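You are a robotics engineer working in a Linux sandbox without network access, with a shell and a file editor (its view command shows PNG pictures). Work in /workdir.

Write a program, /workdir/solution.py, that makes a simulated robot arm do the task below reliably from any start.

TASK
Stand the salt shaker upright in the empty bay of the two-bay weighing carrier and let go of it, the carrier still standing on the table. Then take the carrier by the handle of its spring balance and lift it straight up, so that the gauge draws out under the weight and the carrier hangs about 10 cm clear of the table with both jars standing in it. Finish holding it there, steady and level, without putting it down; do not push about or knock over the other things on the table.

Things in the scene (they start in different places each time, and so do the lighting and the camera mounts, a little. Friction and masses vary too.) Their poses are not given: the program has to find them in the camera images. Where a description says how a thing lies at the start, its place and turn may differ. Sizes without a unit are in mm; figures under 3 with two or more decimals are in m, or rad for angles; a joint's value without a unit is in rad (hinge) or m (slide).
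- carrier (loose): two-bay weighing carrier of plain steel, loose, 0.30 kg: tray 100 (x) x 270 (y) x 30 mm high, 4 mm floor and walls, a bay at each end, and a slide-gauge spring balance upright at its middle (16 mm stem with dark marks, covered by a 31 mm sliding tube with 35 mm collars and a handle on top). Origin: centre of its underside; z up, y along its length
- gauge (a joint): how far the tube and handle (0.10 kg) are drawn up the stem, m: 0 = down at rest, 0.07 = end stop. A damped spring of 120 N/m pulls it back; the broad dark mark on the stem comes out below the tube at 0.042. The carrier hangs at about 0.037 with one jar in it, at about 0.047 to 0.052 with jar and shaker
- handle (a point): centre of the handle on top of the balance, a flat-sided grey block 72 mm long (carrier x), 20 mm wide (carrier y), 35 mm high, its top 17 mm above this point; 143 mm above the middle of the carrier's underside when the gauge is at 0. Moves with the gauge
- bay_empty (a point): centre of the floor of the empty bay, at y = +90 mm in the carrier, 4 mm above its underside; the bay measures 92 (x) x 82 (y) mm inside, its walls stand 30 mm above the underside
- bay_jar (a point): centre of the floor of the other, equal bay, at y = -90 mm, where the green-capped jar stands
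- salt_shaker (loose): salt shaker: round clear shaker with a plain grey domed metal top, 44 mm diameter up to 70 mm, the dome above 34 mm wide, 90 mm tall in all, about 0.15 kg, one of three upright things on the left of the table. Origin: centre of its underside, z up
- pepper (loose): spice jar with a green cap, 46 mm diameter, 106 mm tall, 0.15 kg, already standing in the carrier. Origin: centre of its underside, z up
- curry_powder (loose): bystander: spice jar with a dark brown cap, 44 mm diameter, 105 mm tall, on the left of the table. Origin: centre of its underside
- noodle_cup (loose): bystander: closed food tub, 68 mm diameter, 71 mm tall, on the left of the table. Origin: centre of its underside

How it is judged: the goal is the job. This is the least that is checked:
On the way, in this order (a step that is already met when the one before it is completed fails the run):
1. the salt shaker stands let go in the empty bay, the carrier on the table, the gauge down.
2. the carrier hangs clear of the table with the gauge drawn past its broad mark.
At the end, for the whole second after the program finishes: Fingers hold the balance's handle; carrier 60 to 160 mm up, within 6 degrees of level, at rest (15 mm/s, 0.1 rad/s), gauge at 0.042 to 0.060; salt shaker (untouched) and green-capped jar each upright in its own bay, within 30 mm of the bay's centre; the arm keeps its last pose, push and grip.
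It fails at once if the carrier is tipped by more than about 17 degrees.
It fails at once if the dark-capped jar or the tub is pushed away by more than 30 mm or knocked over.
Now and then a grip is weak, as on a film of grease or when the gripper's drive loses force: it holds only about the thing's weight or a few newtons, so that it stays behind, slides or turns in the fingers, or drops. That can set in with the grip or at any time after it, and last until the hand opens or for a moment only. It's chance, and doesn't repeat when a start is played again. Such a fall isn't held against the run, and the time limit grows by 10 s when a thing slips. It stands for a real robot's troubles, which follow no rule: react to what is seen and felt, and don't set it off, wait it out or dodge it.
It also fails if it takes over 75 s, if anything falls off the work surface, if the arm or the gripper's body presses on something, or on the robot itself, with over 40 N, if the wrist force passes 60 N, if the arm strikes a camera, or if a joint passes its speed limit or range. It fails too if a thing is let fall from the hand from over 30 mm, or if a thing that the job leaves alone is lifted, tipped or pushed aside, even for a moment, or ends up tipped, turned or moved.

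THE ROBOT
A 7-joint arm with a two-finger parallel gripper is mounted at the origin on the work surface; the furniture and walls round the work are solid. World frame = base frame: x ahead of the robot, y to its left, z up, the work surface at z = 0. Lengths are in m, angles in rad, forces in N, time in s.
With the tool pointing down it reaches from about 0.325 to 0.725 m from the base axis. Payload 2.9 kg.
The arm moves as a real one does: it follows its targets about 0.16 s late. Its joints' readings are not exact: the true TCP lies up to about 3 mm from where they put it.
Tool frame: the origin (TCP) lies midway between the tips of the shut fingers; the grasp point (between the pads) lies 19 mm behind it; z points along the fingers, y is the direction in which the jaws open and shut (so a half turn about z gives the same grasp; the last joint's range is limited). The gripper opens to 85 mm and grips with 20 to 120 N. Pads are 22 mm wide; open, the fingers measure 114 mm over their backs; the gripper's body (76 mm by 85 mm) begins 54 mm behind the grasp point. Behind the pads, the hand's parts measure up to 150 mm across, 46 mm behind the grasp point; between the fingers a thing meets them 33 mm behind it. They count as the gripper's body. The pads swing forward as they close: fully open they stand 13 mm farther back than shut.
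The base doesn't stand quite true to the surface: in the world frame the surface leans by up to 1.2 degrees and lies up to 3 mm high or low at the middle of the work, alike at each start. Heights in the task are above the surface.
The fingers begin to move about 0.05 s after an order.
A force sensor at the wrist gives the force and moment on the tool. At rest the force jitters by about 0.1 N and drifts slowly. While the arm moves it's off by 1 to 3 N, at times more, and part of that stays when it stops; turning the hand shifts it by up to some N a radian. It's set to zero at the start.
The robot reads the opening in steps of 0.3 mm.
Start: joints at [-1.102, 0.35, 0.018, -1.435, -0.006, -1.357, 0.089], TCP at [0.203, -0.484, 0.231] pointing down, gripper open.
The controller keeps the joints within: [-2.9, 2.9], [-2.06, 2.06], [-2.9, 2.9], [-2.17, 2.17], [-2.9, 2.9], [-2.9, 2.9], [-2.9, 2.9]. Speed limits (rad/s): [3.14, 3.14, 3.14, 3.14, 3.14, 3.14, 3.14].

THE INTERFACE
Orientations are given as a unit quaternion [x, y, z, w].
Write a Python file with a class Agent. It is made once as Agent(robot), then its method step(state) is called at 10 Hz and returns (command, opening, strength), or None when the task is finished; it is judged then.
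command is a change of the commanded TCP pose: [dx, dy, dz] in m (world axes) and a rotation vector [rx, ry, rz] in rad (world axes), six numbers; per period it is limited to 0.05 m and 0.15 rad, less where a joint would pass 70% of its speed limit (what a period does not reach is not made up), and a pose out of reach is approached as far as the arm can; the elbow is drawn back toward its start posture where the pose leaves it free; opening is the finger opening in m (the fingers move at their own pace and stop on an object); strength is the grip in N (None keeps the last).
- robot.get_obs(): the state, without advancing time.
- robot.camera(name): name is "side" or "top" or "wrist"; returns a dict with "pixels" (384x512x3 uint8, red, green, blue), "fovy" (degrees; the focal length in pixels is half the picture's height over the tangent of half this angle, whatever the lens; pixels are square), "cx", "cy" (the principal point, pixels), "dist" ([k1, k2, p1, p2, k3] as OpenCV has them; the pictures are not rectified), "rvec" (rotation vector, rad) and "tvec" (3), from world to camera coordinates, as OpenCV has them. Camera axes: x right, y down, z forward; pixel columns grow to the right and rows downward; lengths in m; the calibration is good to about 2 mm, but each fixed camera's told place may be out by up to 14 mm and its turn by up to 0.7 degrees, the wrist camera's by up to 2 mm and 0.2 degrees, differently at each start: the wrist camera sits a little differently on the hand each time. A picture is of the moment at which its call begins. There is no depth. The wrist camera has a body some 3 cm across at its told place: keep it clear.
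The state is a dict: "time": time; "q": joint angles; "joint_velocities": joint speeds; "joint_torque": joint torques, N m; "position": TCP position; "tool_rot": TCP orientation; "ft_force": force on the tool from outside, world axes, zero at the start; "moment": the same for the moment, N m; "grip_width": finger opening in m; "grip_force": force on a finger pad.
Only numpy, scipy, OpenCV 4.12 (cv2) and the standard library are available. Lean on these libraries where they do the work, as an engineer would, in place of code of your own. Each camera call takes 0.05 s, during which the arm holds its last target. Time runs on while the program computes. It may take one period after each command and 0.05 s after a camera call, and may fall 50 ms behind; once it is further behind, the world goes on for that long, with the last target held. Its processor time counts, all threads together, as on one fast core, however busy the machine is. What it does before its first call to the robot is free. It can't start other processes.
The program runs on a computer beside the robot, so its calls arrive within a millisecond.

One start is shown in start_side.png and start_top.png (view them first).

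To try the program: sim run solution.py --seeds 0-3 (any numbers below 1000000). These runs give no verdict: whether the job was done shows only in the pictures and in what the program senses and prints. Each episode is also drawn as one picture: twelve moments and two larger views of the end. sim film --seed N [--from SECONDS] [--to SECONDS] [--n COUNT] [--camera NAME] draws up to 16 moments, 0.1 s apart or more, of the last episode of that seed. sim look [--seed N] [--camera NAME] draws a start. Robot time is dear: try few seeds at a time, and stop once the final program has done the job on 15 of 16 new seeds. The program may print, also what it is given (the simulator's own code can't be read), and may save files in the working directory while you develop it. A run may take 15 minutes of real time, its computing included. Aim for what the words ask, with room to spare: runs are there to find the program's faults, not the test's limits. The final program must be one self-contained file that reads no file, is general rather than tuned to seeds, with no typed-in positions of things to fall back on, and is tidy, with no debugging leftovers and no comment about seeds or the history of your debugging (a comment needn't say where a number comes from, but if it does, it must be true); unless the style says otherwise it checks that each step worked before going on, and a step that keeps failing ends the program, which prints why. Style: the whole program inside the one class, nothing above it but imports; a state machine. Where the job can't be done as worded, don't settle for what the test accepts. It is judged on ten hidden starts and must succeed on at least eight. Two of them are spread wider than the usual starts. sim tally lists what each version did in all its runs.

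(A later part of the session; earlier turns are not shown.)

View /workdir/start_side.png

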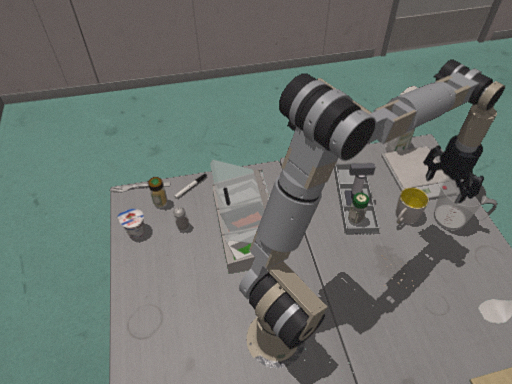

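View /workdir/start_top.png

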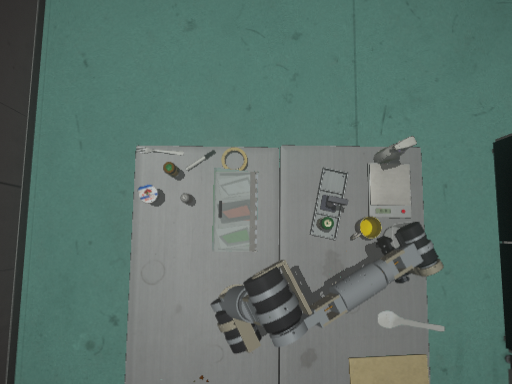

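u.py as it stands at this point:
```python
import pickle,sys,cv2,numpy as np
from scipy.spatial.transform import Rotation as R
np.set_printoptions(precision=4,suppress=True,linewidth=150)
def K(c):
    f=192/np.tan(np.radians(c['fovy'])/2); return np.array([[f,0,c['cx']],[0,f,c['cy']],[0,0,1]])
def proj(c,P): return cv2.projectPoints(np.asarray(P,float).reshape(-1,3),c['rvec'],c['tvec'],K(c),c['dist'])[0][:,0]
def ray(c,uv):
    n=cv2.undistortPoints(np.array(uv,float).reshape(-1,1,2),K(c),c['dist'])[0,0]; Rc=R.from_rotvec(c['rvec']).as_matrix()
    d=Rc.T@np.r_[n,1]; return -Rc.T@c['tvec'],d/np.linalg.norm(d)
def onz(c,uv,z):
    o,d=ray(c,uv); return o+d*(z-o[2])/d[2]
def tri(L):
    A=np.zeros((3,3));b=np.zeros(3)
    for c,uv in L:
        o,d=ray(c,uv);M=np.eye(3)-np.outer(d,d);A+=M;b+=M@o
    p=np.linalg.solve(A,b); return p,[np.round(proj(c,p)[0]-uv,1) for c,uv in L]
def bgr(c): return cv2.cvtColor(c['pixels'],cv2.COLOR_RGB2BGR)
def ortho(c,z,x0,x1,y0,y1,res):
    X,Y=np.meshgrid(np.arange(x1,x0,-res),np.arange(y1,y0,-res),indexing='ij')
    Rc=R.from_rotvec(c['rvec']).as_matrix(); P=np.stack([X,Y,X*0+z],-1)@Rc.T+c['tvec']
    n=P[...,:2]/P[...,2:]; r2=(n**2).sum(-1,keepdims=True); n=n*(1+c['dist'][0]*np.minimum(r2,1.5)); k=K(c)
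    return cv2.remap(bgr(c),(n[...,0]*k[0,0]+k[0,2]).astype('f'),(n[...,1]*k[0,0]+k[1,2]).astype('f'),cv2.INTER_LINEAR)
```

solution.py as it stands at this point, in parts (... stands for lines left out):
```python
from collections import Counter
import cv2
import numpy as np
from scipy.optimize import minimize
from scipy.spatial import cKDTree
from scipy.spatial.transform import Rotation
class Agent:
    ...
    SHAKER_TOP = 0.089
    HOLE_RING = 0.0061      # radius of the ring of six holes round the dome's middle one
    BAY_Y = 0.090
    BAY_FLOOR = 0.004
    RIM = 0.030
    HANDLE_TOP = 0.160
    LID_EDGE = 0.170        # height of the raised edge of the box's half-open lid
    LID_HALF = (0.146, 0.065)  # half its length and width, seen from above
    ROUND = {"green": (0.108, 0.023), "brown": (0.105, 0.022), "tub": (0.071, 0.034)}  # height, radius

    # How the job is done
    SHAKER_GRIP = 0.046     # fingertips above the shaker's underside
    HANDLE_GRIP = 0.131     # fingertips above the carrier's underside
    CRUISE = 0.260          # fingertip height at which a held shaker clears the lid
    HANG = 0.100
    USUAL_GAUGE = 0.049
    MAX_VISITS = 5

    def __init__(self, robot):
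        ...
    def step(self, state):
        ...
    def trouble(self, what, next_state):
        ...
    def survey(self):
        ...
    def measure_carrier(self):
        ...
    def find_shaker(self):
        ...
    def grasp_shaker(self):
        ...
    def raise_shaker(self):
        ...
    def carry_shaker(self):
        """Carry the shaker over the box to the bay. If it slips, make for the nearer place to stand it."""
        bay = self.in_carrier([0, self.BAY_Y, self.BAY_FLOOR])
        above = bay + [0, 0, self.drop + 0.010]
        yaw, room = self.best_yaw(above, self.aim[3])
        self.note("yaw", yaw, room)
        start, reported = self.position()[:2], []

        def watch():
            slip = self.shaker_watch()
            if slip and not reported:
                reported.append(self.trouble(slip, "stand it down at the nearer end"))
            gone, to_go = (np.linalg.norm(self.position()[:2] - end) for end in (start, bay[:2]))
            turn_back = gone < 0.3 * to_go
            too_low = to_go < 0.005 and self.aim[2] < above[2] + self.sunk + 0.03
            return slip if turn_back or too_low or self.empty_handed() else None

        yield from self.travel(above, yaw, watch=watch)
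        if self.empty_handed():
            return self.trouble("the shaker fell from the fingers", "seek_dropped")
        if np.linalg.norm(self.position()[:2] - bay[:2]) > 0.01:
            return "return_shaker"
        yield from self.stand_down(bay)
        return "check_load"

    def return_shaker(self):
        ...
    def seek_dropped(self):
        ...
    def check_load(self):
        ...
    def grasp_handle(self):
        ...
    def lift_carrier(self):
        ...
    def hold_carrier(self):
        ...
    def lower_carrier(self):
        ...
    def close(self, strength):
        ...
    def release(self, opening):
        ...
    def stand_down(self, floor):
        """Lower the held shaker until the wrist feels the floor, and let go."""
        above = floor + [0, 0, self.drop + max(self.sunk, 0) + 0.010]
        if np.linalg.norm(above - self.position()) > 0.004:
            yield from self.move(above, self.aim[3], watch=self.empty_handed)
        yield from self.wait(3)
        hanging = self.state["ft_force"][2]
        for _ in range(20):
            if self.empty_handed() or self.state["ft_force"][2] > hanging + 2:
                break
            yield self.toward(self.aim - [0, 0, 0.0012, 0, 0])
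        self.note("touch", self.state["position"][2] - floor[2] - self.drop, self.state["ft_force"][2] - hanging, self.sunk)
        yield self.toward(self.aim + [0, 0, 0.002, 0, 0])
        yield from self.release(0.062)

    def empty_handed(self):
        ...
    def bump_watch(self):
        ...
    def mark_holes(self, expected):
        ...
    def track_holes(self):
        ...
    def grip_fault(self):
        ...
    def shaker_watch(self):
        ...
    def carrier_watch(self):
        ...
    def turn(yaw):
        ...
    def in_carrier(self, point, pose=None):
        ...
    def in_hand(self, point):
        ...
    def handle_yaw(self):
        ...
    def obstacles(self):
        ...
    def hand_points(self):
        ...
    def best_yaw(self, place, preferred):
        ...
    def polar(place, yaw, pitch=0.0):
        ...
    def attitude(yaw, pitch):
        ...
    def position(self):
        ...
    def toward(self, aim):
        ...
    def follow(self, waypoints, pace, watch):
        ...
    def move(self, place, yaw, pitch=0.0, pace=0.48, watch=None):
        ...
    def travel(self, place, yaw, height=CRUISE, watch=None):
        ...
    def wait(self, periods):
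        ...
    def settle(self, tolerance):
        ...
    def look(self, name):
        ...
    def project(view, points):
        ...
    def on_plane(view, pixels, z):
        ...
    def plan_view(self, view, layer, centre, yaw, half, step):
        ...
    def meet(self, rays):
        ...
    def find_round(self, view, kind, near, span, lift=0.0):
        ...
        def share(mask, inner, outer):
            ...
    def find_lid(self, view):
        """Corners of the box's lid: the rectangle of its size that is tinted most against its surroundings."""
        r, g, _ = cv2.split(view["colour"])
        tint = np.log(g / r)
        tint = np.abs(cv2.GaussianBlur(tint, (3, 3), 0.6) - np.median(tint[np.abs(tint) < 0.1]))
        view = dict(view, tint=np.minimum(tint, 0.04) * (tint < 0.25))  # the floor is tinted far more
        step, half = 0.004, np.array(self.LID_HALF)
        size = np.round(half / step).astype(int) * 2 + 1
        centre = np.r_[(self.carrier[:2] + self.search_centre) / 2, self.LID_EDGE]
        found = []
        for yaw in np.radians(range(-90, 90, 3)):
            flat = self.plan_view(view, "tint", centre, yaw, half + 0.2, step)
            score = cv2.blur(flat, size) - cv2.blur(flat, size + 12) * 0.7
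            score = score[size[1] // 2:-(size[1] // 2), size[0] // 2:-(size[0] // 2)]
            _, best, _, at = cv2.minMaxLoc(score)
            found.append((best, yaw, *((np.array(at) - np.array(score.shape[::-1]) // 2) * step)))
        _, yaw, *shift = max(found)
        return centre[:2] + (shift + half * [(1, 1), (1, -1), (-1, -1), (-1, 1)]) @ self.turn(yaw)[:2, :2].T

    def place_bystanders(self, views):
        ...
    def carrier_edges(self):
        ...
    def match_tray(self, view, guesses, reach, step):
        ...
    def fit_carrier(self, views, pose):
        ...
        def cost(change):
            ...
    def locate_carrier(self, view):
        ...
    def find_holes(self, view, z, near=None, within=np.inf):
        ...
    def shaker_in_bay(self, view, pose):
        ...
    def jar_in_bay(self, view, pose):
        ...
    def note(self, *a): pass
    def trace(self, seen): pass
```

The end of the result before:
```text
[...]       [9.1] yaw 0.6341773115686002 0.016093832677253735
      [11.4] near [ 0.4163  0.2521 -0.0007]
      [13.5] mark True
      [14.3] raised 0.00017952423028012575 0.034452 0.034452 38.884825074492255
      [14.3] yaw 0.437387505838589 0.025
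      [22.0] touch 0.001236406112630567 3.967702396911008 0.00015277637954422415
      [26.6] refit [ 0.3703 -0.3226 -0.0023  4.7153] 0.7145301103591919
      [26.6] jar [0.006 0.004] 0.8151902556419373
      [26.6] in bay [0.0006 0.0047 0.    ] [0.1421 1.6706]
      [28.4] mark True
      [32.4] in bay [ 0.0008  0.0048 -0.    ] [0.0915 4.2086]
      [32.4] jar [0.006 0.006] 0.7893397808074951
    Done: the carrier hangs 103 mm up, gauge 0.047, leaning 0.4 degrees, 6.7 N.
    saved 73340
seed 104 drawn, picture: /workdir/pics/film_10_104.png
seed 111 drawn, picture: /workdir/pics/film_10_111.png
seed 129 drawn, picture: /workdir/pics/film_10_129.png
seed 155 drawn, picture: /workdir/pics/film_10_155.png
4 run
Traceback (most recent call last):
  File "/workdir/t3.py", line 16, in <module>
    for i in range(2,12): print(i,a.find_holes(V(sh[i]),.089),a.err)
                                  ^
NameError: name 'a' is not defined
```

```bash
cd /workdir; python3 t3.py 99532 | tail -60 | awk '{printf "%s |", $0; if (NR%2==0) print ""}'; sed -i 's/SHAKER_GRIP = 0.046 /SHAKER_GRIP = 0.048 /' solution.py; cat solution.py dbg_tail.py > dbg.py; sim run dbg.py --seeds 200-207 | grep -v -e "mark True" -e "in bay" -e "\] jar" -e shifts -e drawn -e printed
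```

```text
100 [0.7, 0.64, 0.69] [0.2984 0.1451] [0.5071 0.12  ] |101 [0.82, 0.75, 0.75] [0.2984 0.1451] [0.506  0.1112] |
102 [0.77, 0.63, 0.79] [0.292 0.13 ] [0.5144 0.076 ] |103 [0.83, 0.76, 0.8] [0.2984 0.1451] [0.4988 0.1134] |
104 [0.84, 0.7, 0.71] [0.292 0.13 ] [0.511  0.0865] |105 [0.85, 0.76, 0.69] [0.292 0.13 ] [0.5152 0.0774] |
106 [0.81, 0.71, 0.72] [0.2984 0.1451] [0.5    0.1243] |107 [0.85, 0.75, 0.78] [0.292 0.13 ] [0.4998 0.0866] |
108 [0.81, 0.73, 0.75] [0.2984 0.1451] [0.5148 0.0921] |109 [0.83, 0.76, 0.73] [0.2984 0.1451] [0.4947 0.1009] |
110 [0.84, 0.77, 0.66] [0.3126 0.2768] [ 0.5978 -0.1291] |111 [0.82, 0.81, 0.68] [0.292 0.13 ] [0.4914 0.0794] |
112 [0.83, 0.75, 0.75] [0.292 0.13 ] [0.4908 0.079 ] |113 [0.74, 0.65, 0.74] [0.2984 0.1451] [0.5272 0.1048] |
114 [0.84, 0.77, 0.6] [0.2984 0.1451] [0.5102 0.0988] |115 [0.77, 0.68, 0.79] [0.2984 0.1451] [0.5    0.0969] |
116 [0.75, 0.69, 0.73] [0.2984 0.1451] [0.4962 0.1239] |117 [0.81, 0.78, 0.43] [0.2984 0.1451] [0.5192 0.0919] |
118 [0.82, 0.77, 0.74] [0.2984 0.1451] [0.5068 0.1113] |119 [0.77, 0.72, 0.77] [0.292 0.13 ] [0.5047 0.1083] |
120 [0.79, 0.75, 0.74] [0.292 0.13 ] [0.5118 0.1121] |121 [0.8, 0.63, 0.71] [0.292 0.13 ] [0.5041 0.1145] |
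122 [0.73, 0.62, 0.68] [0.292 0.13 ] [0.5142 0.1098] |123 [0.86, 0.76, 0.7] [0.2984 0.1451] [0.5278 0.1068] |
124 [0.83, 0.76, 0.73] [0.292 0.13 ] [0.4911 0.0829] |125 [0.73, 0.68, 0.72] [0.2984 0.1451] [0.5269 0.09  ] |
126 [0.83, 0.77, 0.69] [0.292 0.13 ] [0.5133 0.1123] |127 [0.76, 0.63, 0.72] [0.292 0.13 ] [0.516 0.085] |
128 [0.84, 0.77, 0.72] [0.292 0.13 ] [0.5177 0.1019] |129 [0.81, 0.78, 0.73] [0.2984 0.1451] [0.5037 0.1085] |
130 [0.84, 0.75, 0.73] [0.292 0.13 ] [0.5206 0.111 ] |131 [0.82, 0.77, 0.72] [0.2984 0.1451] [0.5241 0.0932] |
132 [0.81, 0.77, 0.68] [0.2984 0.1451] [0.5224 0.1194] |133 [0.8, 0.55, 0.72] [0.292 0.13 ] [0.4956 0.0931] |
134 [0.85, 0.79, 0.69] [0.292 0.13 ] [0.4895 0.0858] |135 [0.73, 0.71, 0.69] [0.2984 0.1451] [0.5292 0.1033] |
136 [0.81, 0.74, 0.77] [0.2984 0.1451] [0.5192 0.1118] |137 [0.83, 0.77, 0.75] [0.292 0.13 ] [0.5161 0.0897] |
138 [0.73, 0.54, 0.63] [0.2984 0.1451] [0.4968 0.1097] |139 [0.84, 0.65, 0.72] [0.2984 0.1451] [0.4908 0.0988] |
140 [0.83, 0.73, 0.67] [0.2984 0.1451] [0.5163 0.1246] |141 [0.82, 0.8, 0.7] [0.2984 0.1451] [0.4909 0.1254] |
142 [0.78, 0.7, 0.72] [0.2984 0.1451] [0.4998 0.1257] |143 [0.75, 0.67, 0.69] [0.292 0.13 ] [0.5188 0.0918] |
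144 [0.75, 0.66, 0.75] [0.292 0.13 ] [0.5014 0.1054] |145 [0.77, 0.76, 0.75] [0.2984 0.1451] [0.528  0.1174] |
146 [0.81, 0.63, 0.69] [0.292 0.13 ] [0.5083 0.0929] |147 [0.78, 0.77, 0.72] [0.292 0.13 ] [0.4908 0.111 ] |
148 [0.84, 0.73, 0.76] [0.2984 0.1451] [0.5225 0.0882] |149 [0.83, 0.7, 0.69] [0.2984 0.1451] [0.5076 0.1111] |
150 [0.79, 0.78, 0.72] [0.292 0.13 ] [0.5013 0.0877] |151 [0.78, 0.57, 0.62] [0.2984 0.1451] [0.5306 0.0946] |
152 [0.81, 0.79, 0.72] [0.2984 0.1451] [0.5085 0.1046] |153 [0.78, 0.72, 0.67] [0.2984 0.1451] [0.5053 0.1199] |
154 [0.85, 0.75, 0.68] [0.2984 0.1451] [0.5089 0.1088] |155 [0.79, 0.76, 0.63] [0.2984 0.1451] [0.5112 0.1179] |
156 [0.83, 0.77, 0.68] [0.2984 0.1451] [0.5018 0.0972] |157 [0.86, 0.71, 0.75] [0.2984 0.1451] [0.5115 0.1145] |
158 [0.75, 0.53, 0.65] [0.2984 0.1451] [0.4998 0.118 ] |159 [0.82, 0.75, 0.68] [0.292 0.13 ] [0.4955 0.0838] |
seed 200: ran (32.54 s, 0.54 s of it while the program computed)
  peaks (forces smoothed over 0.04 s; joint_speed as a share of its limit): {'wrist_N': 14.96, 'joint_speed': 0.45}
      [3.8] carrier [ 0.3913 -0.2757  0.0009  2.1173] 0.7403785586357117
      [8.4] shaker [0.4534 0.2292 0.0009] {'brown': array([0.398, 0.186]), 'tub': array([0.5  , 0.304])} [0.5035 0.0941]
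      [8.4] yaw 0.8171654796912059 0.019260648878306974
      [10.5] near [0.4551 0.2284 0.0009]
      [13.3] raised -5.2559318653301834e-05 0.033264 0.033264 38.86368928884622
      [13.3] yaw 0.8599629845437744 0.025
      [20.8] touch 0.004022636000115688 9.572337037229769 4.3644648190245264e-05
      [25.2] refit [ 0.3912 -0.2767  0.0001  2.1158] 0.7516810297966003
    Done: the carrier hangs 99 mm up, gauge 0.051, leaning 0.2 degrees, 7.2 N.
    saved 53746
seed 201: ran (32.82 s, 0.52 s of it while the program computed)
  peaks (forces smoothed over 0.04 s; joint_speed as a share of its limit): {'wrist_N': 12.69, 'joint_speed': 0.38}
      [4.9] carrier [ 0.4101 -0.3372 -0.001   0.6253] 0.7595307230949402
      [10.0] shaker [ 0.5064  0.2264 -0.0015] {'brown': array([0.39 , 0.294]), 'tub': array([0.41 , 0.178])} [0.5114 0.0767]
      [10.0] yaw 1.2929931363284481 0.025
      [11.8] near [ 0.5066  0.2259 -0.0015]
      [15.0] raised 0.00038313860471413135 0.033561 0.033561 39.3216291317367
      [15.0] yaw 1.7195695964652051 0.025
      [22.1] touch 0.0036685735144862466 4.626393043490534 0.0003677177551698952
      [25.4] refit [ 0.4095 -0.3376 -0.0016  0.6271] 0.8092778325080872
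    Done: the carrier hangs 106 mm up, gauge 0.044, leaning 0.7 degrees, 6.8 N.
    saved 77842
seed 202: ran (33.62 s, 0.47 s of it while the program computed)
  peaks (forces smoothed over 0.04 s; joint_speed as a share of its limit): {'wrist_N': 7.73, 'joint_speed': 0.37}
      [3.8] carrier [ 0.4816 -0.3215 -0.0005  5.765 ] 0.7208880186080933
      [8.4] shaker [0.2836 0.348  0.0019] {'brown': array([0.518, 0.24 ]), 'tub': array([0.392, 0.204])} [0.5049 0.0908]
      [8.4] yaw 1.3234009671277933 0.025
      [10.2] near [0.2835 0.346  0.0019]
      [13.3] raised 5.6875203345672664e-05 0.033561 0.033561 39.31398826907753
      [13.3] yaw 1.3121928078383052 0.025
      [21.9] touch -0.0007051537154282098 2.8602322087656535 0.00010785056705114002
      [26.2] refit [ 0.4814 -0.3218 -0.0022  5.7606] 0.7497035264968872
    Done: the carrier hangs 102 mm up, gauge 0.049, leaning 0.6 degrees, 7.1 N.
    saved 10433
seed 203: ran (33.41 s, 0.46 s of it while the program computed)
  peaks (forces smoothed over 0.04 s; joint_speed as a share of its limit): {'wrist_N': 10.6, 'joint_speed': 0.45}
      [3.8] carrier [ 0.4495 -0.3202 -0.0052  2.0197] 0.7226061224937439
      [9.0] shaker [ 0.4507  0.2582 -0.0036] {'brown': array([0.48 , 0.378]), 'tub': array([0.392, 0.356])} [0.5092 0.0923]
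      [9.0] yaw 1.3056901681763788 0.025
      [10.7] near [ 0.4518  0.2568 -0.0036]
      [13.9] raised -2.919520417852614e-05 0.034452 0.034452 39.38318157219328
      [13.9] yaw 0.8852593830901253 0.025
      [21.5] touch 0.0046074027978303955 2.634483969258338 6.387805741381197e-05
      [26.1] refit [ 0.4498 -0.3209 -0.0041  2.0188] 0.7285271883010864
    Done: the carrier hangs 102 mm up, gauge 0.049, leaning 0.1 degrees, 7.0 N.
    saved 76798
seed 204: ran (31.16 s, 0.56 s of it while the program computed)
  peaks (forces smoothed over 0.04 s; joint_speed as a share of its limit): {'wrist_N': 10.8, 'joint_speed': 0.36}
      [4.0] carrier [ 0.5014 -0.294  -0.004   6.2266] 0.748713493347168
      [8.6] shaker [ 0.4198  0.178  -0.0025] {'brown': array([0.51 , 0.254]), 'tub': array([0.424, 0.308])} [0.502  0.0947]
      [8.6] yaw 1.2736127393043017 0.025
      [10.3] near [ 0.4208  0.1763 -0.0025]
      [13.5] raised -4.0102507651777653e-05 0.034155 0.034155 39.18943921162281
      [13.5] yaw 1.2749321734627552 0.025
      [20.1] touch 0.0005574077245762629 7.107692492234624 9.134987668325317e-06
      [23.8] refit [ 0.5018 -0.2953 -0.0031  6.2258] 0.770980954170227
    Done: the carrier hangs 103 mm up, gauge 0.048, leaning 0.7 degrees, 7.1 N.
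    saved 84407
seed 205: ran (33.52 s, 0.42 s of it while the program computed)
  peaks (forces smoothed over 0.04 s; joint_speed as a share of its limit): {'wrist_N': 12.33, 'joint_speed': 0.44}
      [3.9] carrier [ 0.4659 -0.2851 -0.0026  1.8838] 0.6918501257896423
      [9.1] shaker [0.4091 0.3175 0.0017] {'brown': array([0.444, 0.202]), 'tub': array([0.278, 0.222])} [0.5015 0.0947]
      [9.1] yaw 1.270812373445251 0.025
      [10.8] near [0.4083 0.3168 0.0017]
      [14.0] raised -2.7500110034313487e-06 0.033561 0.033561 38.63456408677848
      [14.0] yaw 0.7951752097660747 0.024858632578052212
      [21.6] touch 0.006195215620016591 6.4025151995896 3.580889740987718e-05
      [26.2] refit [ 0.4661 -0.2861 -0.0016  1.884 ] 0.663956880569458
    Done: the carrier hangs 105 mm up, gauge 0.046, leaning 0.5 degrees, 7.2 N.
    saved 15084
seed 206: ran (33.8 s, 0.4 s of it while the program computed)
  peaks (forces smoothed over 0.04 s; joint_speed as a share of its limit): {'wrist_N': 11.4, 'joint_speed': 0.45}
      [3.8] carrier [ 0.4901 -0.3485 -0.0015  2.3882] 0.7497544288635254
      [8.4] shaker [ 0.3708  0.2745 -0.0016] {'brown': array([0.424, 0.322]), 'tub': array([0.51, 0.24])} [0.5082 0.0974]
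      [8.4] yaw 0.8990873145248912 0.017300506332866415
      [10.2] near [ 0.372   0.2728 -0.0016]
      [13.4] raised 0.00037295906335119155 0.034452 0.034452 39.0761646912506
      [13.4] yaw 0.889696282909314 0.025
      [22.4] touch -0.00010123647520705881 8.426242414008883 0.0005394288871683684
      [26.5] refit [ 0.4906 -0.3491 -0.0012  2.389 ] 0.7634691596031189
    Done: the carrier hangs 99 mm up, gauge 0.052, leaning 0.2 degrees, 7.1 N.
    saved 54620
seed 207: ran (32.19 s, 0.49 s of it while the program computed)
  peaks (forces smoothed over 0.04 s; joint_speed as a share of its limit): {'wrist_N': 10.18, 'joint_speed': 0.36}
      [4.2] carrier [ 0.4676 -0.2865 -0.002   0.0446] 0.8024033904075623
      [8.5] shaker [ 0.4081  0.3422 -0.0004] {'brown': array([0.5  , 0.284]), 'tub': array([0.44 , 0.204])} [0.5031 0.0976]
      [8.5] yaw 1.6577485355320234 0.025
      [10.3] near [ 0.4062  0.3397 -0.0004]
      [13.5] raised 0.00012150850956548963 0.033858 0.033858 38.2865445947391
      [13.5] yaw 1.6933164481956322 0.025
      [20.8] touch 0.0017751517483604942 6.806549129153318 0.00020836987982019968
      [24.9] refit [ 0.4675 -0.2872 -0.0015  0.0464] 0.8058461546897888
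    Done: the carrier hangs 104 mm up, gauge 0.047, leaning 1.0 degrees, 6.7 N.
    saved 17907
8 run
```

```bash
cd /workdir; python3 - <<'E'
s=open('solution.py').read()
def rep(a,b):
    global s
    assert a in s,a
    s=s.replace(a,b)
rep('''        view = dict(view, tint=np.minimum(tint, 0.04) * (tint < 0.25))  # the floor is tinted far more
''','''        tint = np.minimum(tint, 0.04) * (tint < 0.25)  # the floor is tinted far more
        corners = np.array([(1, 1), (1, -1), (-1, -1), (-1, 1)])
        tray = np.array([self.in_carrier([*corner, self.RIM]) for corner in corners * (0.06, 0.145)])
        view = dict(view, tint=cv2.fillConvexPoly(tint, np.int32(self.project(view, tray)), 0))
''')
rep("half * [(1, 1), (1, -1), (-1, -1), (-1, 1)])","half * corners)")
rep("self.drop + 0.010]","self.drop + 0.012]"); rep("max(self.sunk, 0) + 0.010]","max(self.sunk, 0) + 0.012]")
open('solution.py','w').write(s)
E
cat > inj_tail.py <<'E'
_Dbg = Agent
class Agent(_Dbg):
    _on = False; _used = False
    def step(s, st):
        out = super().step(st)
        if out is None: return out
        ph = s.running.__name__
        if not s._used and TRIG(s, ph, st):
            s._on = s._used = True; s._w = st['grip_width']; s._n = 0; print('  INJECT', round(st['time'],1), st['position'])
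        if s._on and out[1] > 0: s._on = False
        if s._on:
            s._n += 1
            return out[0], s._w + min(LOOSE * s._n, 0.003) if st['grip_force'] > 0.5 or s._n < 4 else 0.0, out[2]
        return out
E
mk(){ cat solution.py dbg_tail.py > $1.py; echo "TRIG = lambda s, ph, st: $2
LOOSE = $3" >> $1.py; cat inj_tail.py >> $1.py; }; declare -f mk > mk.sh
python3 -c "
from u import *
import glob
for f in glob.glob('d/r*.pkl'):
  sh,log=pickle.load(open(f,'rb')); L=[l for l in log if 'sunk' in l]
  if L: print(f,round(L[-1]['sunk'],4),'unseen',sum(not l['seen'] for l in L),'max carry',max(abs(l['sunk']) for l in L if 'shaker' in l['phase']).round(4),'minF',min(l['grip_force'] for l in L if 'shaker' in l['phase']),'q7',max(abs(l['q'][6]) for l in log).round(2))
"
mk injA "ph=='carry_shaker' and st['position'][2]>0.09" 0.0015
mk injB "ph=='carry_shaker' and st['position'][1]<-0.1" 0.0015
mk injC "ph=='lift_carrier' and st['position'][2]>0.25" 0.0015
F="grep -v -e mark -e shifts -e printed"
sim run injA.py --seeds 203 | $F; sim run injB.py --seeds 200 | $F;  sim run injC.py --seeds 204 | $F
```

```text
d/r15084.pkl 0.0498 unseen 0 max carry 0.0001 minF 38.63228320323287 q7 1.49
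d/r53746.pkl 0.0501 unseen 0 max carry 0.0004 minF 38.86239551764447 q7 1.65
d/r73340.pkl 0.0499 unseen 0 max carry 0.0005 minF 38.882325312442845 q7 1.03
d/r95523.pkl 0.0453 unseen 0 max carry 0.0002 minF 38.3986986540549 q7 1.86
d/r84407.pkl 0.0475 unseen 0 max carry 0.0001 minF 39.186637556995265 q7 1.63
d/r17907.pkl 0.0475 unseen 0 max carry 0.0002 minF 38.283830523796496 q7 2.07
d/r54620.pkl 0.0499 unseen 0 max carry 0.0005 minF 39.07285866236634 q7 1.62
d/r18218.pkl 0.0489 unseen 0 max carry 0.0001 minF 38.84827930305619 q7 1.58
d/r77842.pkl 0.0472 unseen 0 max carry 0.0005 minF 39.314724516734714 q7 2.32
d/r10433.pkl 0.0491 unseen 0 max carry 0.0002 minF 39.302303728800325 q7 1.72
d/r78508.pkl 0.0512 unseen 0 max carry 0.0005 minF 39.51738233370861 q7 1.42
d/r76798.pkl 0.0518 unseen 0 max carry 0.0001 minF 39.377913661301136 q7 1.65
seed 203: ran (25.1 s, 0.35 s of it while the program computed)
  peaks (forces smoothed over 0.04 s; joint_speed as a share of its limit): {'wrist_N': 3.61, 'joint_speed': 0.37}
      [3.8] carrier [ 0.4496 -0.3203 -0.0052  2.0207] 0.7257563471794128
      [8.9] shaker [ 0.4507  0.2582 -0.0035] {'brown': array([0.48 , 0.378]), 'tub': array([0.392, 0.356])} [0.5092 0.0923]
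      [8.9] yaw 1.305711550566945 0.025
      [10.7] near [ 0.4518  0.2568 -0.0035]
      [13.9] raised -4.5352387271014914e-05 0.034452 0.034452 39.38220015959814
      [13.9] yaw 0.8852353439299787 0.025
      INJECT 14.7 [0.4523 0.2572 0.104 ]
    14.8 s: the shaker is held with too little force; next: stand it down at the nearer end
      [15.6] touch 0.08906669160693118 0.0 -0.0004974095899670553
    23.8 s: no standing shaker in sight; next: failed
    Giving up: no standing shaker in sight.
    saved 76798
seed 203 drawn, picture: /workdir/pics/film_19_203.png
1 run
seed 200: ran (26.28 s, 0.33 s of it while the program computed)
  peaks (forces smoothed over 0.04 s; joint_speed as a share of its limit): {'wrist_N': 7.51, 'joint_speed': 0.37}
      [3.7] carrier [ 0.3912 -0.2758  0.0007  2.1176] 0.7427691221237183
      [8.3] shaker [0.4534 0.2292 0.0007] {'brown': array([0.398, 0.188]), 'tub': array([0.5  , 0.304])} [0.5035 0.0951]
      [8.3] yaw 0.8171275827921616 0.01827293534126964
      [10.5] near [0.455  0.2283 0.0007]
      [13.3] raised -4.427956328028831e-05 0.033264 0.033264 38.88856086821761
      [13.3] yaw 0.859791853114498 0.025
      INJECT 16.7 [ 0.4586 -0.1289  0.2636]
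    16.9 s: the shaker is held with too little force; next: stand it down at the nearer end
    17.5 s: the shaker fell from the fingers; next: seek_dropped
    24.9 s: no standing shaker in sight; next: failed
    Giving up: no standing shaker in sight.
    saved 53746
seed 200 drawn, picture: /workdir/pics/film_20_200.png
1 run
seed 204: ran (37.88 s, 0.53 s of it while the program computed)
  peaks (forces smoothed over 0.04 s; joint_speed as a share of its limit): {'wrist_N': 7.65, 'joint_speed': 0.36}
      [4.0] carrier [ 0.5014 -0.2937 -0.0044  6.227 ] 0.7404914498329163
      [8.5] shaker [ 0.4198  0.1779 -0.0026] {'brown': array([0.51 , 0.254]), 'tub': array([0.424, 0.308])} [0.502  0.0947]
      [8.5] yaw 1.2735458923005976 0.025
      [10.3] near [ 0.4208  0.1762 -0.0026]
      [13.5] raised -2.62154684219577e-05 0.034155 0.034155 39.197069462388754
      [13.5] yaw 1.275347889079792 0.025
      [20.1] touch 0.0009124111975202728 3.0761716489992548 3.81255665249079e-05
      [23.8] refit [ 0.5017 -0.2952 -0.0032  6.2259] 0.7784332633018494
      [23.8] jar [ 0.0061 -0.0017] 0.7978118658065796
      [23.8] in bay [0.0029 0.0043 0.    ] [0.0974 3.2132]
      INJECT 28.0 [ 0.502  -0.295   0.2511]
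    28.2 s: the handle is held with too little force; next: lower_carrier
      [30.5] refit [ 0.5001 -0.2932 -0.0029  6.2287] 0.7723197340965271
      [30.5] jar [ 0.0082 -0.0036] 0.7794947624206543
      [30.5] in bay [ 0.0037  0.0051 -0.    ] [0.1186 1.9902]
      [36.4] in bay [0.0034 0.0053 0.    ] [0.1324 1.7025]
      [36.4] jar [ 0.0082 -0.0036] 0.7964523434638977
    Done: the carrier hangs 101 mm up, gauge 0.049, leaning 0.8 degrees, 6.9 N.
    saved 84407
seed 204 drawn, picture: /workdir/pics/film_21_204.png
1 run
```

View /workdir/pics/film_19_203.png

View /workdir/pics/film_20_200.png

```bash
cd /workdir; cp d/r76798.pkl d/rA.pkl; cp d/r53746.pkl d/rB.pkl; python3 - <<'E'
from u import *
ims=[]
for k in 'AB':
  sh,log=pickle.load(open(f'd/r{k}.pkl','rb'))
  ims+=[bgr(c) for c in sh[-6:]]
cv2.imwrite('m.png',np.vstack([np.hstack(ims[i:i+3]) for i in range(0,12,3)]))
E
```

View /workdir/m.png

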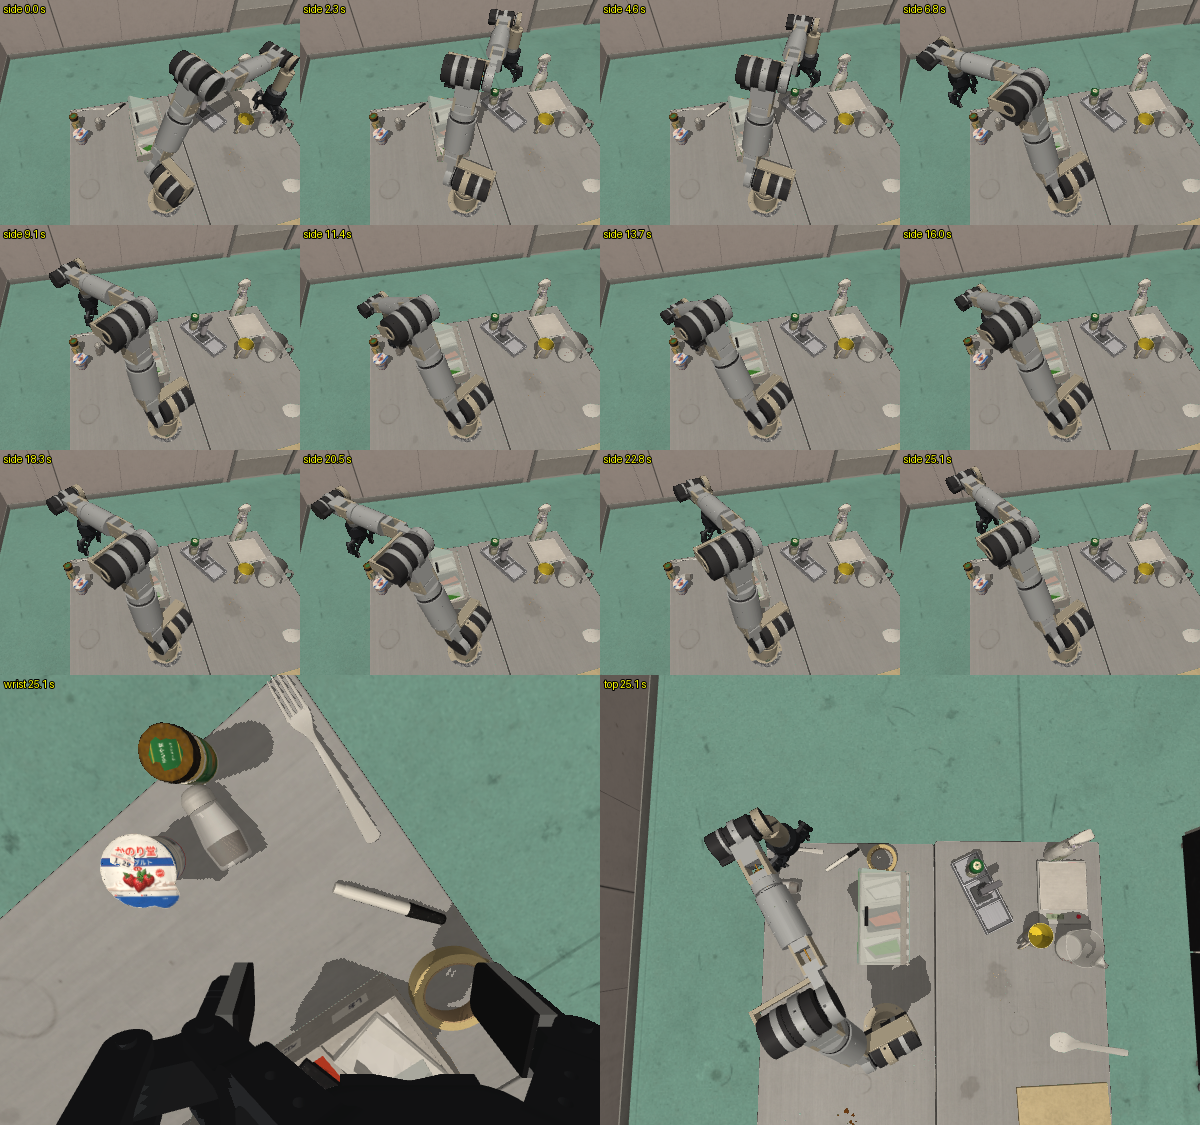

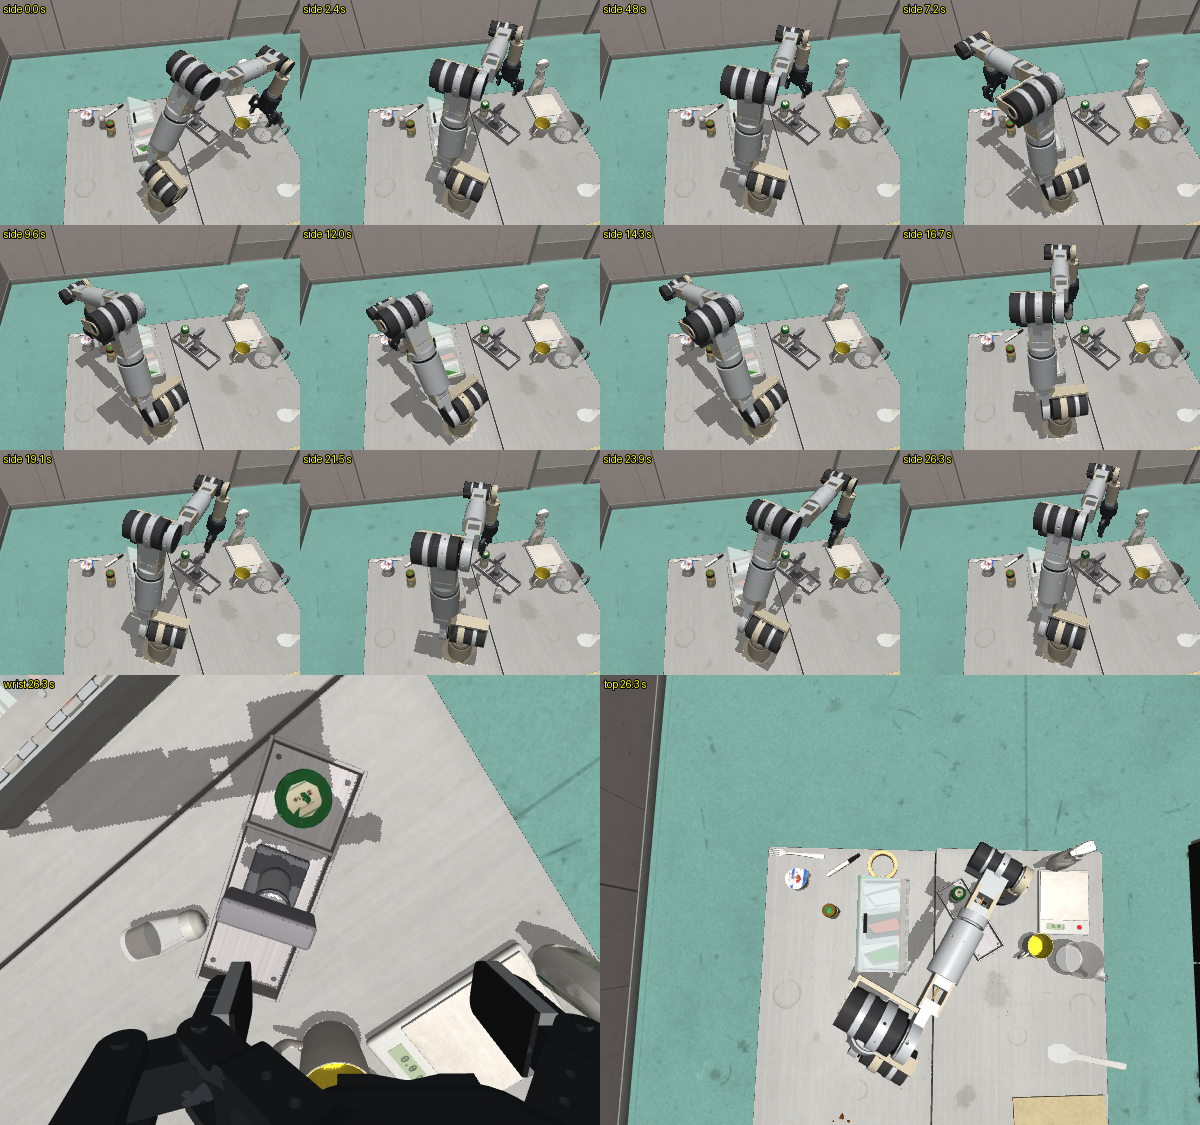

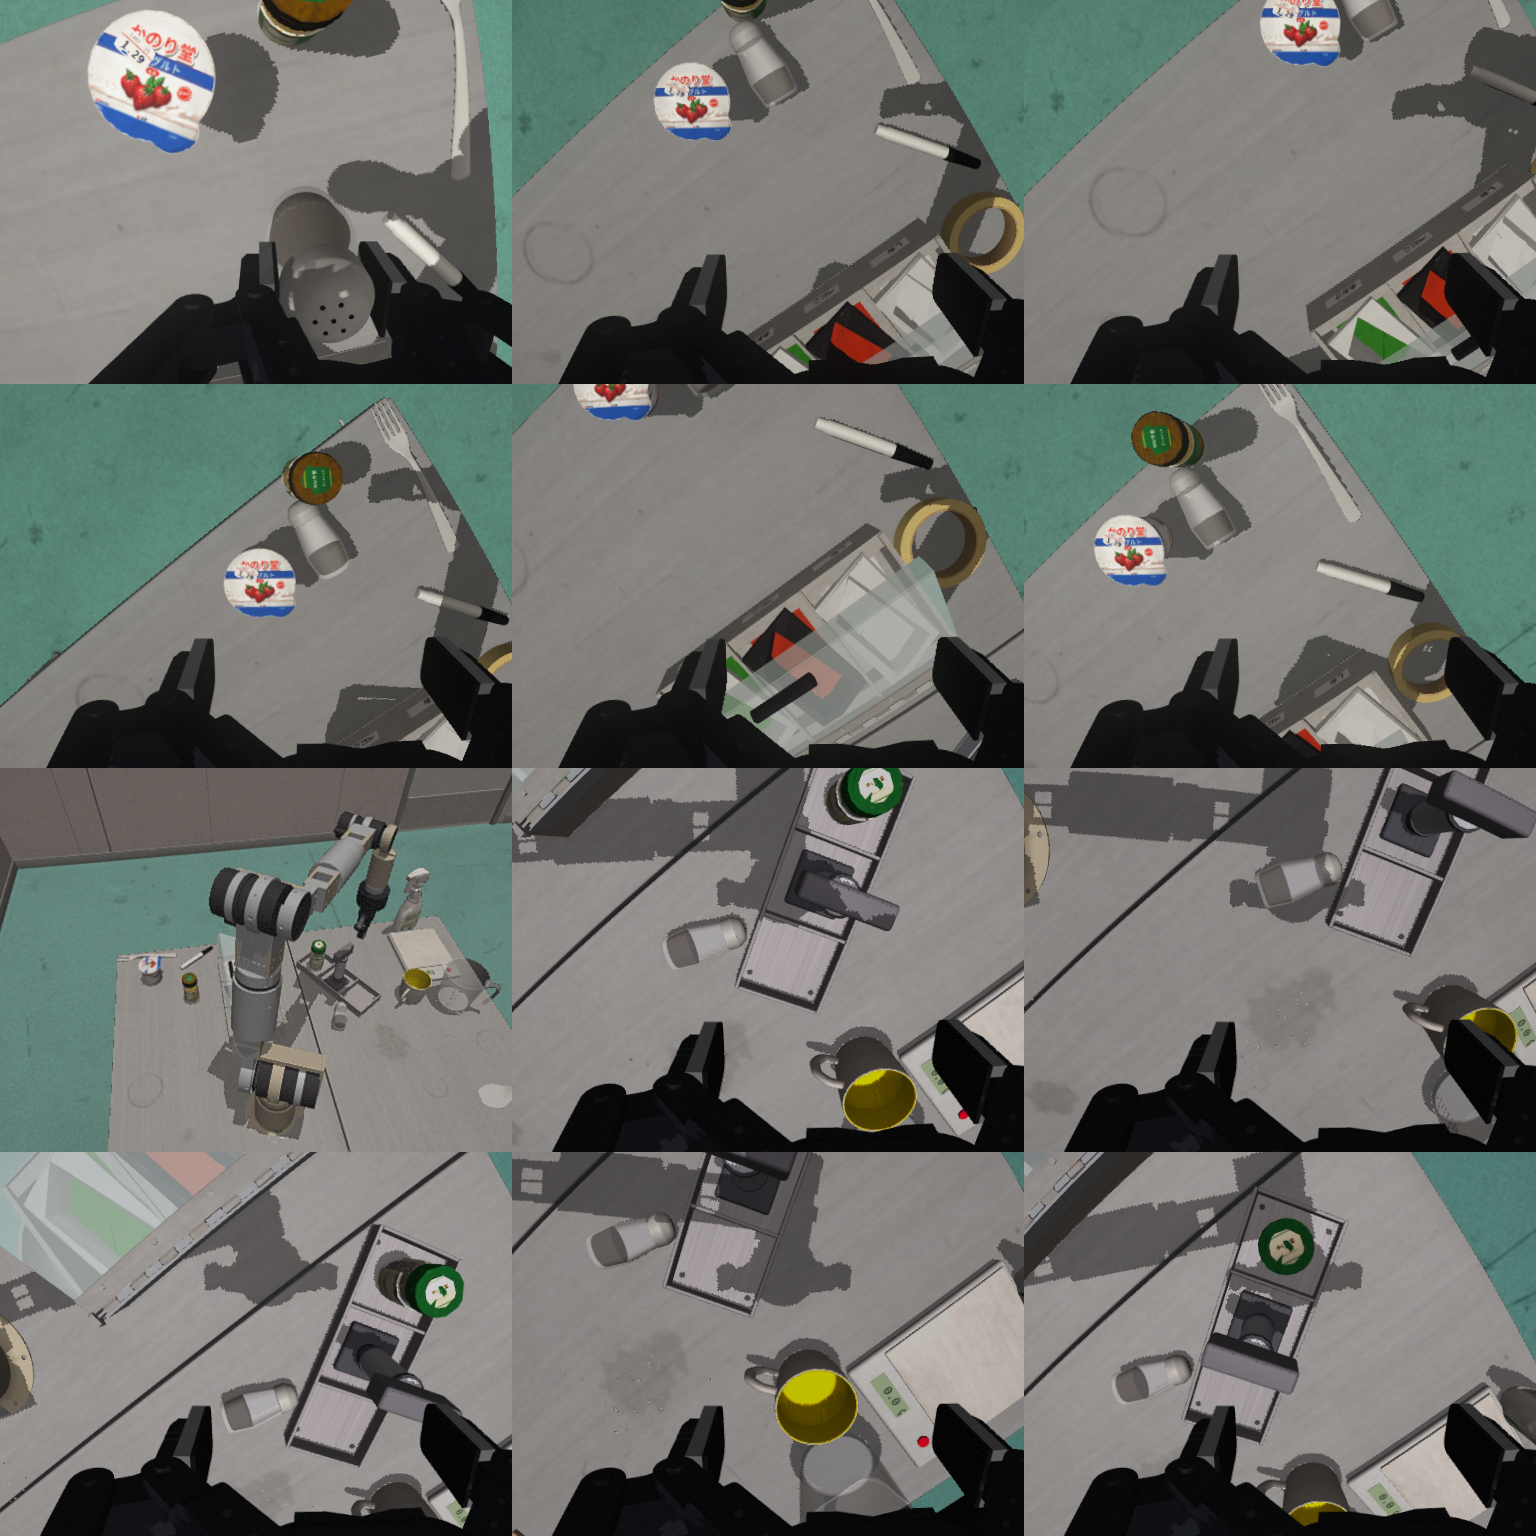

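```bash
cd /workdir; python3 - <<'E'
from u import *
for k,t in (('A',14.6),('B',16.6)):
  sh,log=pickle.load(open(f'd/r{k}.pkl','rb'))
  for l in log:
    if t<l['time']<t+1.1: print(k,round(l['time'],2),l['position'],l['grip_width'],round(l['grip_force'],1),l.get('sunk'),l.get('seen'))
A=pickle.load(open('d/rA.pkl','rb'))[0]; B=pickle.load(open('d/rB.pkl','rb'))[0]
pa=onz(A[-3],(318,540-384),.02); pb=onz(B[-1],(1150-1024,1378-1152),.02); print(pa,pb)
o=[np.hstack([ortho(c,.02,p[0]-.07,p[0]+.07,p[1]-.07,p[1]+.07,.0004)[:350,:350] for c in S[-5:]]) for S,p in ((A,pa),(B,pb))]
def t(im):
    f=cv2.GaussianBlur(im.astype('f'),(0,0),3); l=np.log(f[...,2]+1)-np.log(f[...,0]+1); return cv2.cvtColor(np.uint8(np.clip(100+(l-np.median(l))*1200,0,255)),8)
cv2.imwrite('m.png',np.vstack([o[0],t(o[0]),o[1],t(o[1])]))
E
```

View /workdir/m.png

```text
A 14.65 [0.4523 0.2572 0.104 ] 0.034452 39.4 -5.457897498523697e-06 True
A 14.8 [0.4526 0.2572 0.1336] 0.035937000000000004 12.8 -0.0004974095899670553 True
A 14.95 [0.4533 0.2573 0.1633] 0.037422000000000004 0.2 None None
A 15.05 [0.453  0.2571 0.1689] 0.037422000000000004 0.0 None None
A 15.15 [0.4531 0.2576 0.1687] 0.031482 0.0 None None
A 15.25 [0.4546 0.2586 0.1608] 0.016632 0.0 None None
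A 15.35 [0.4534 0.2584 0.146 ] 0.0017820000000000002 0.0 None None
A 15.45 [0.4529 0.2582 0.1378] 0.0 0.0 None None
A 15.55 [0.4527 0.2578 0.1344] 0.0 0.0 None None
A 15.65 [0.4526 0.2574 0.1331] 0.0 0.0 None None
B 16.73 [ 0.4586 -0.1289  0.2636] 0.033264 38.9 -1.0757157115159847e-05 True
B 16.88 [ 0.4416 -0.1671  0.2636] 0.034749 9.9 -6.578833941791749e-05 True
B 17.03 [ 0.4213 -0.2043  0.2638] 0.036234 0.0 -6.578833941791749e-05 False
B 17.18 [ 0.401  -0.2348  0.2641] 0.036234 0.0 -6.578833941791749e-05 False
B 17.33 [ 0.3804 -0.261   0.2641] 0.030294 0.0 -6.578833941791749e-05 False
B 17.48 [ 0.3618 -0.2817  0.2641] 0.008019 0.0 -6.578833941791749e-05 False
B 17.63 [ 0.3459 -0.2974  0.264 ] 0.0 0.0 None None
[0.4617 0.3432 0.02  ] [ 0.2495 -0.2461  0.02  ]
```

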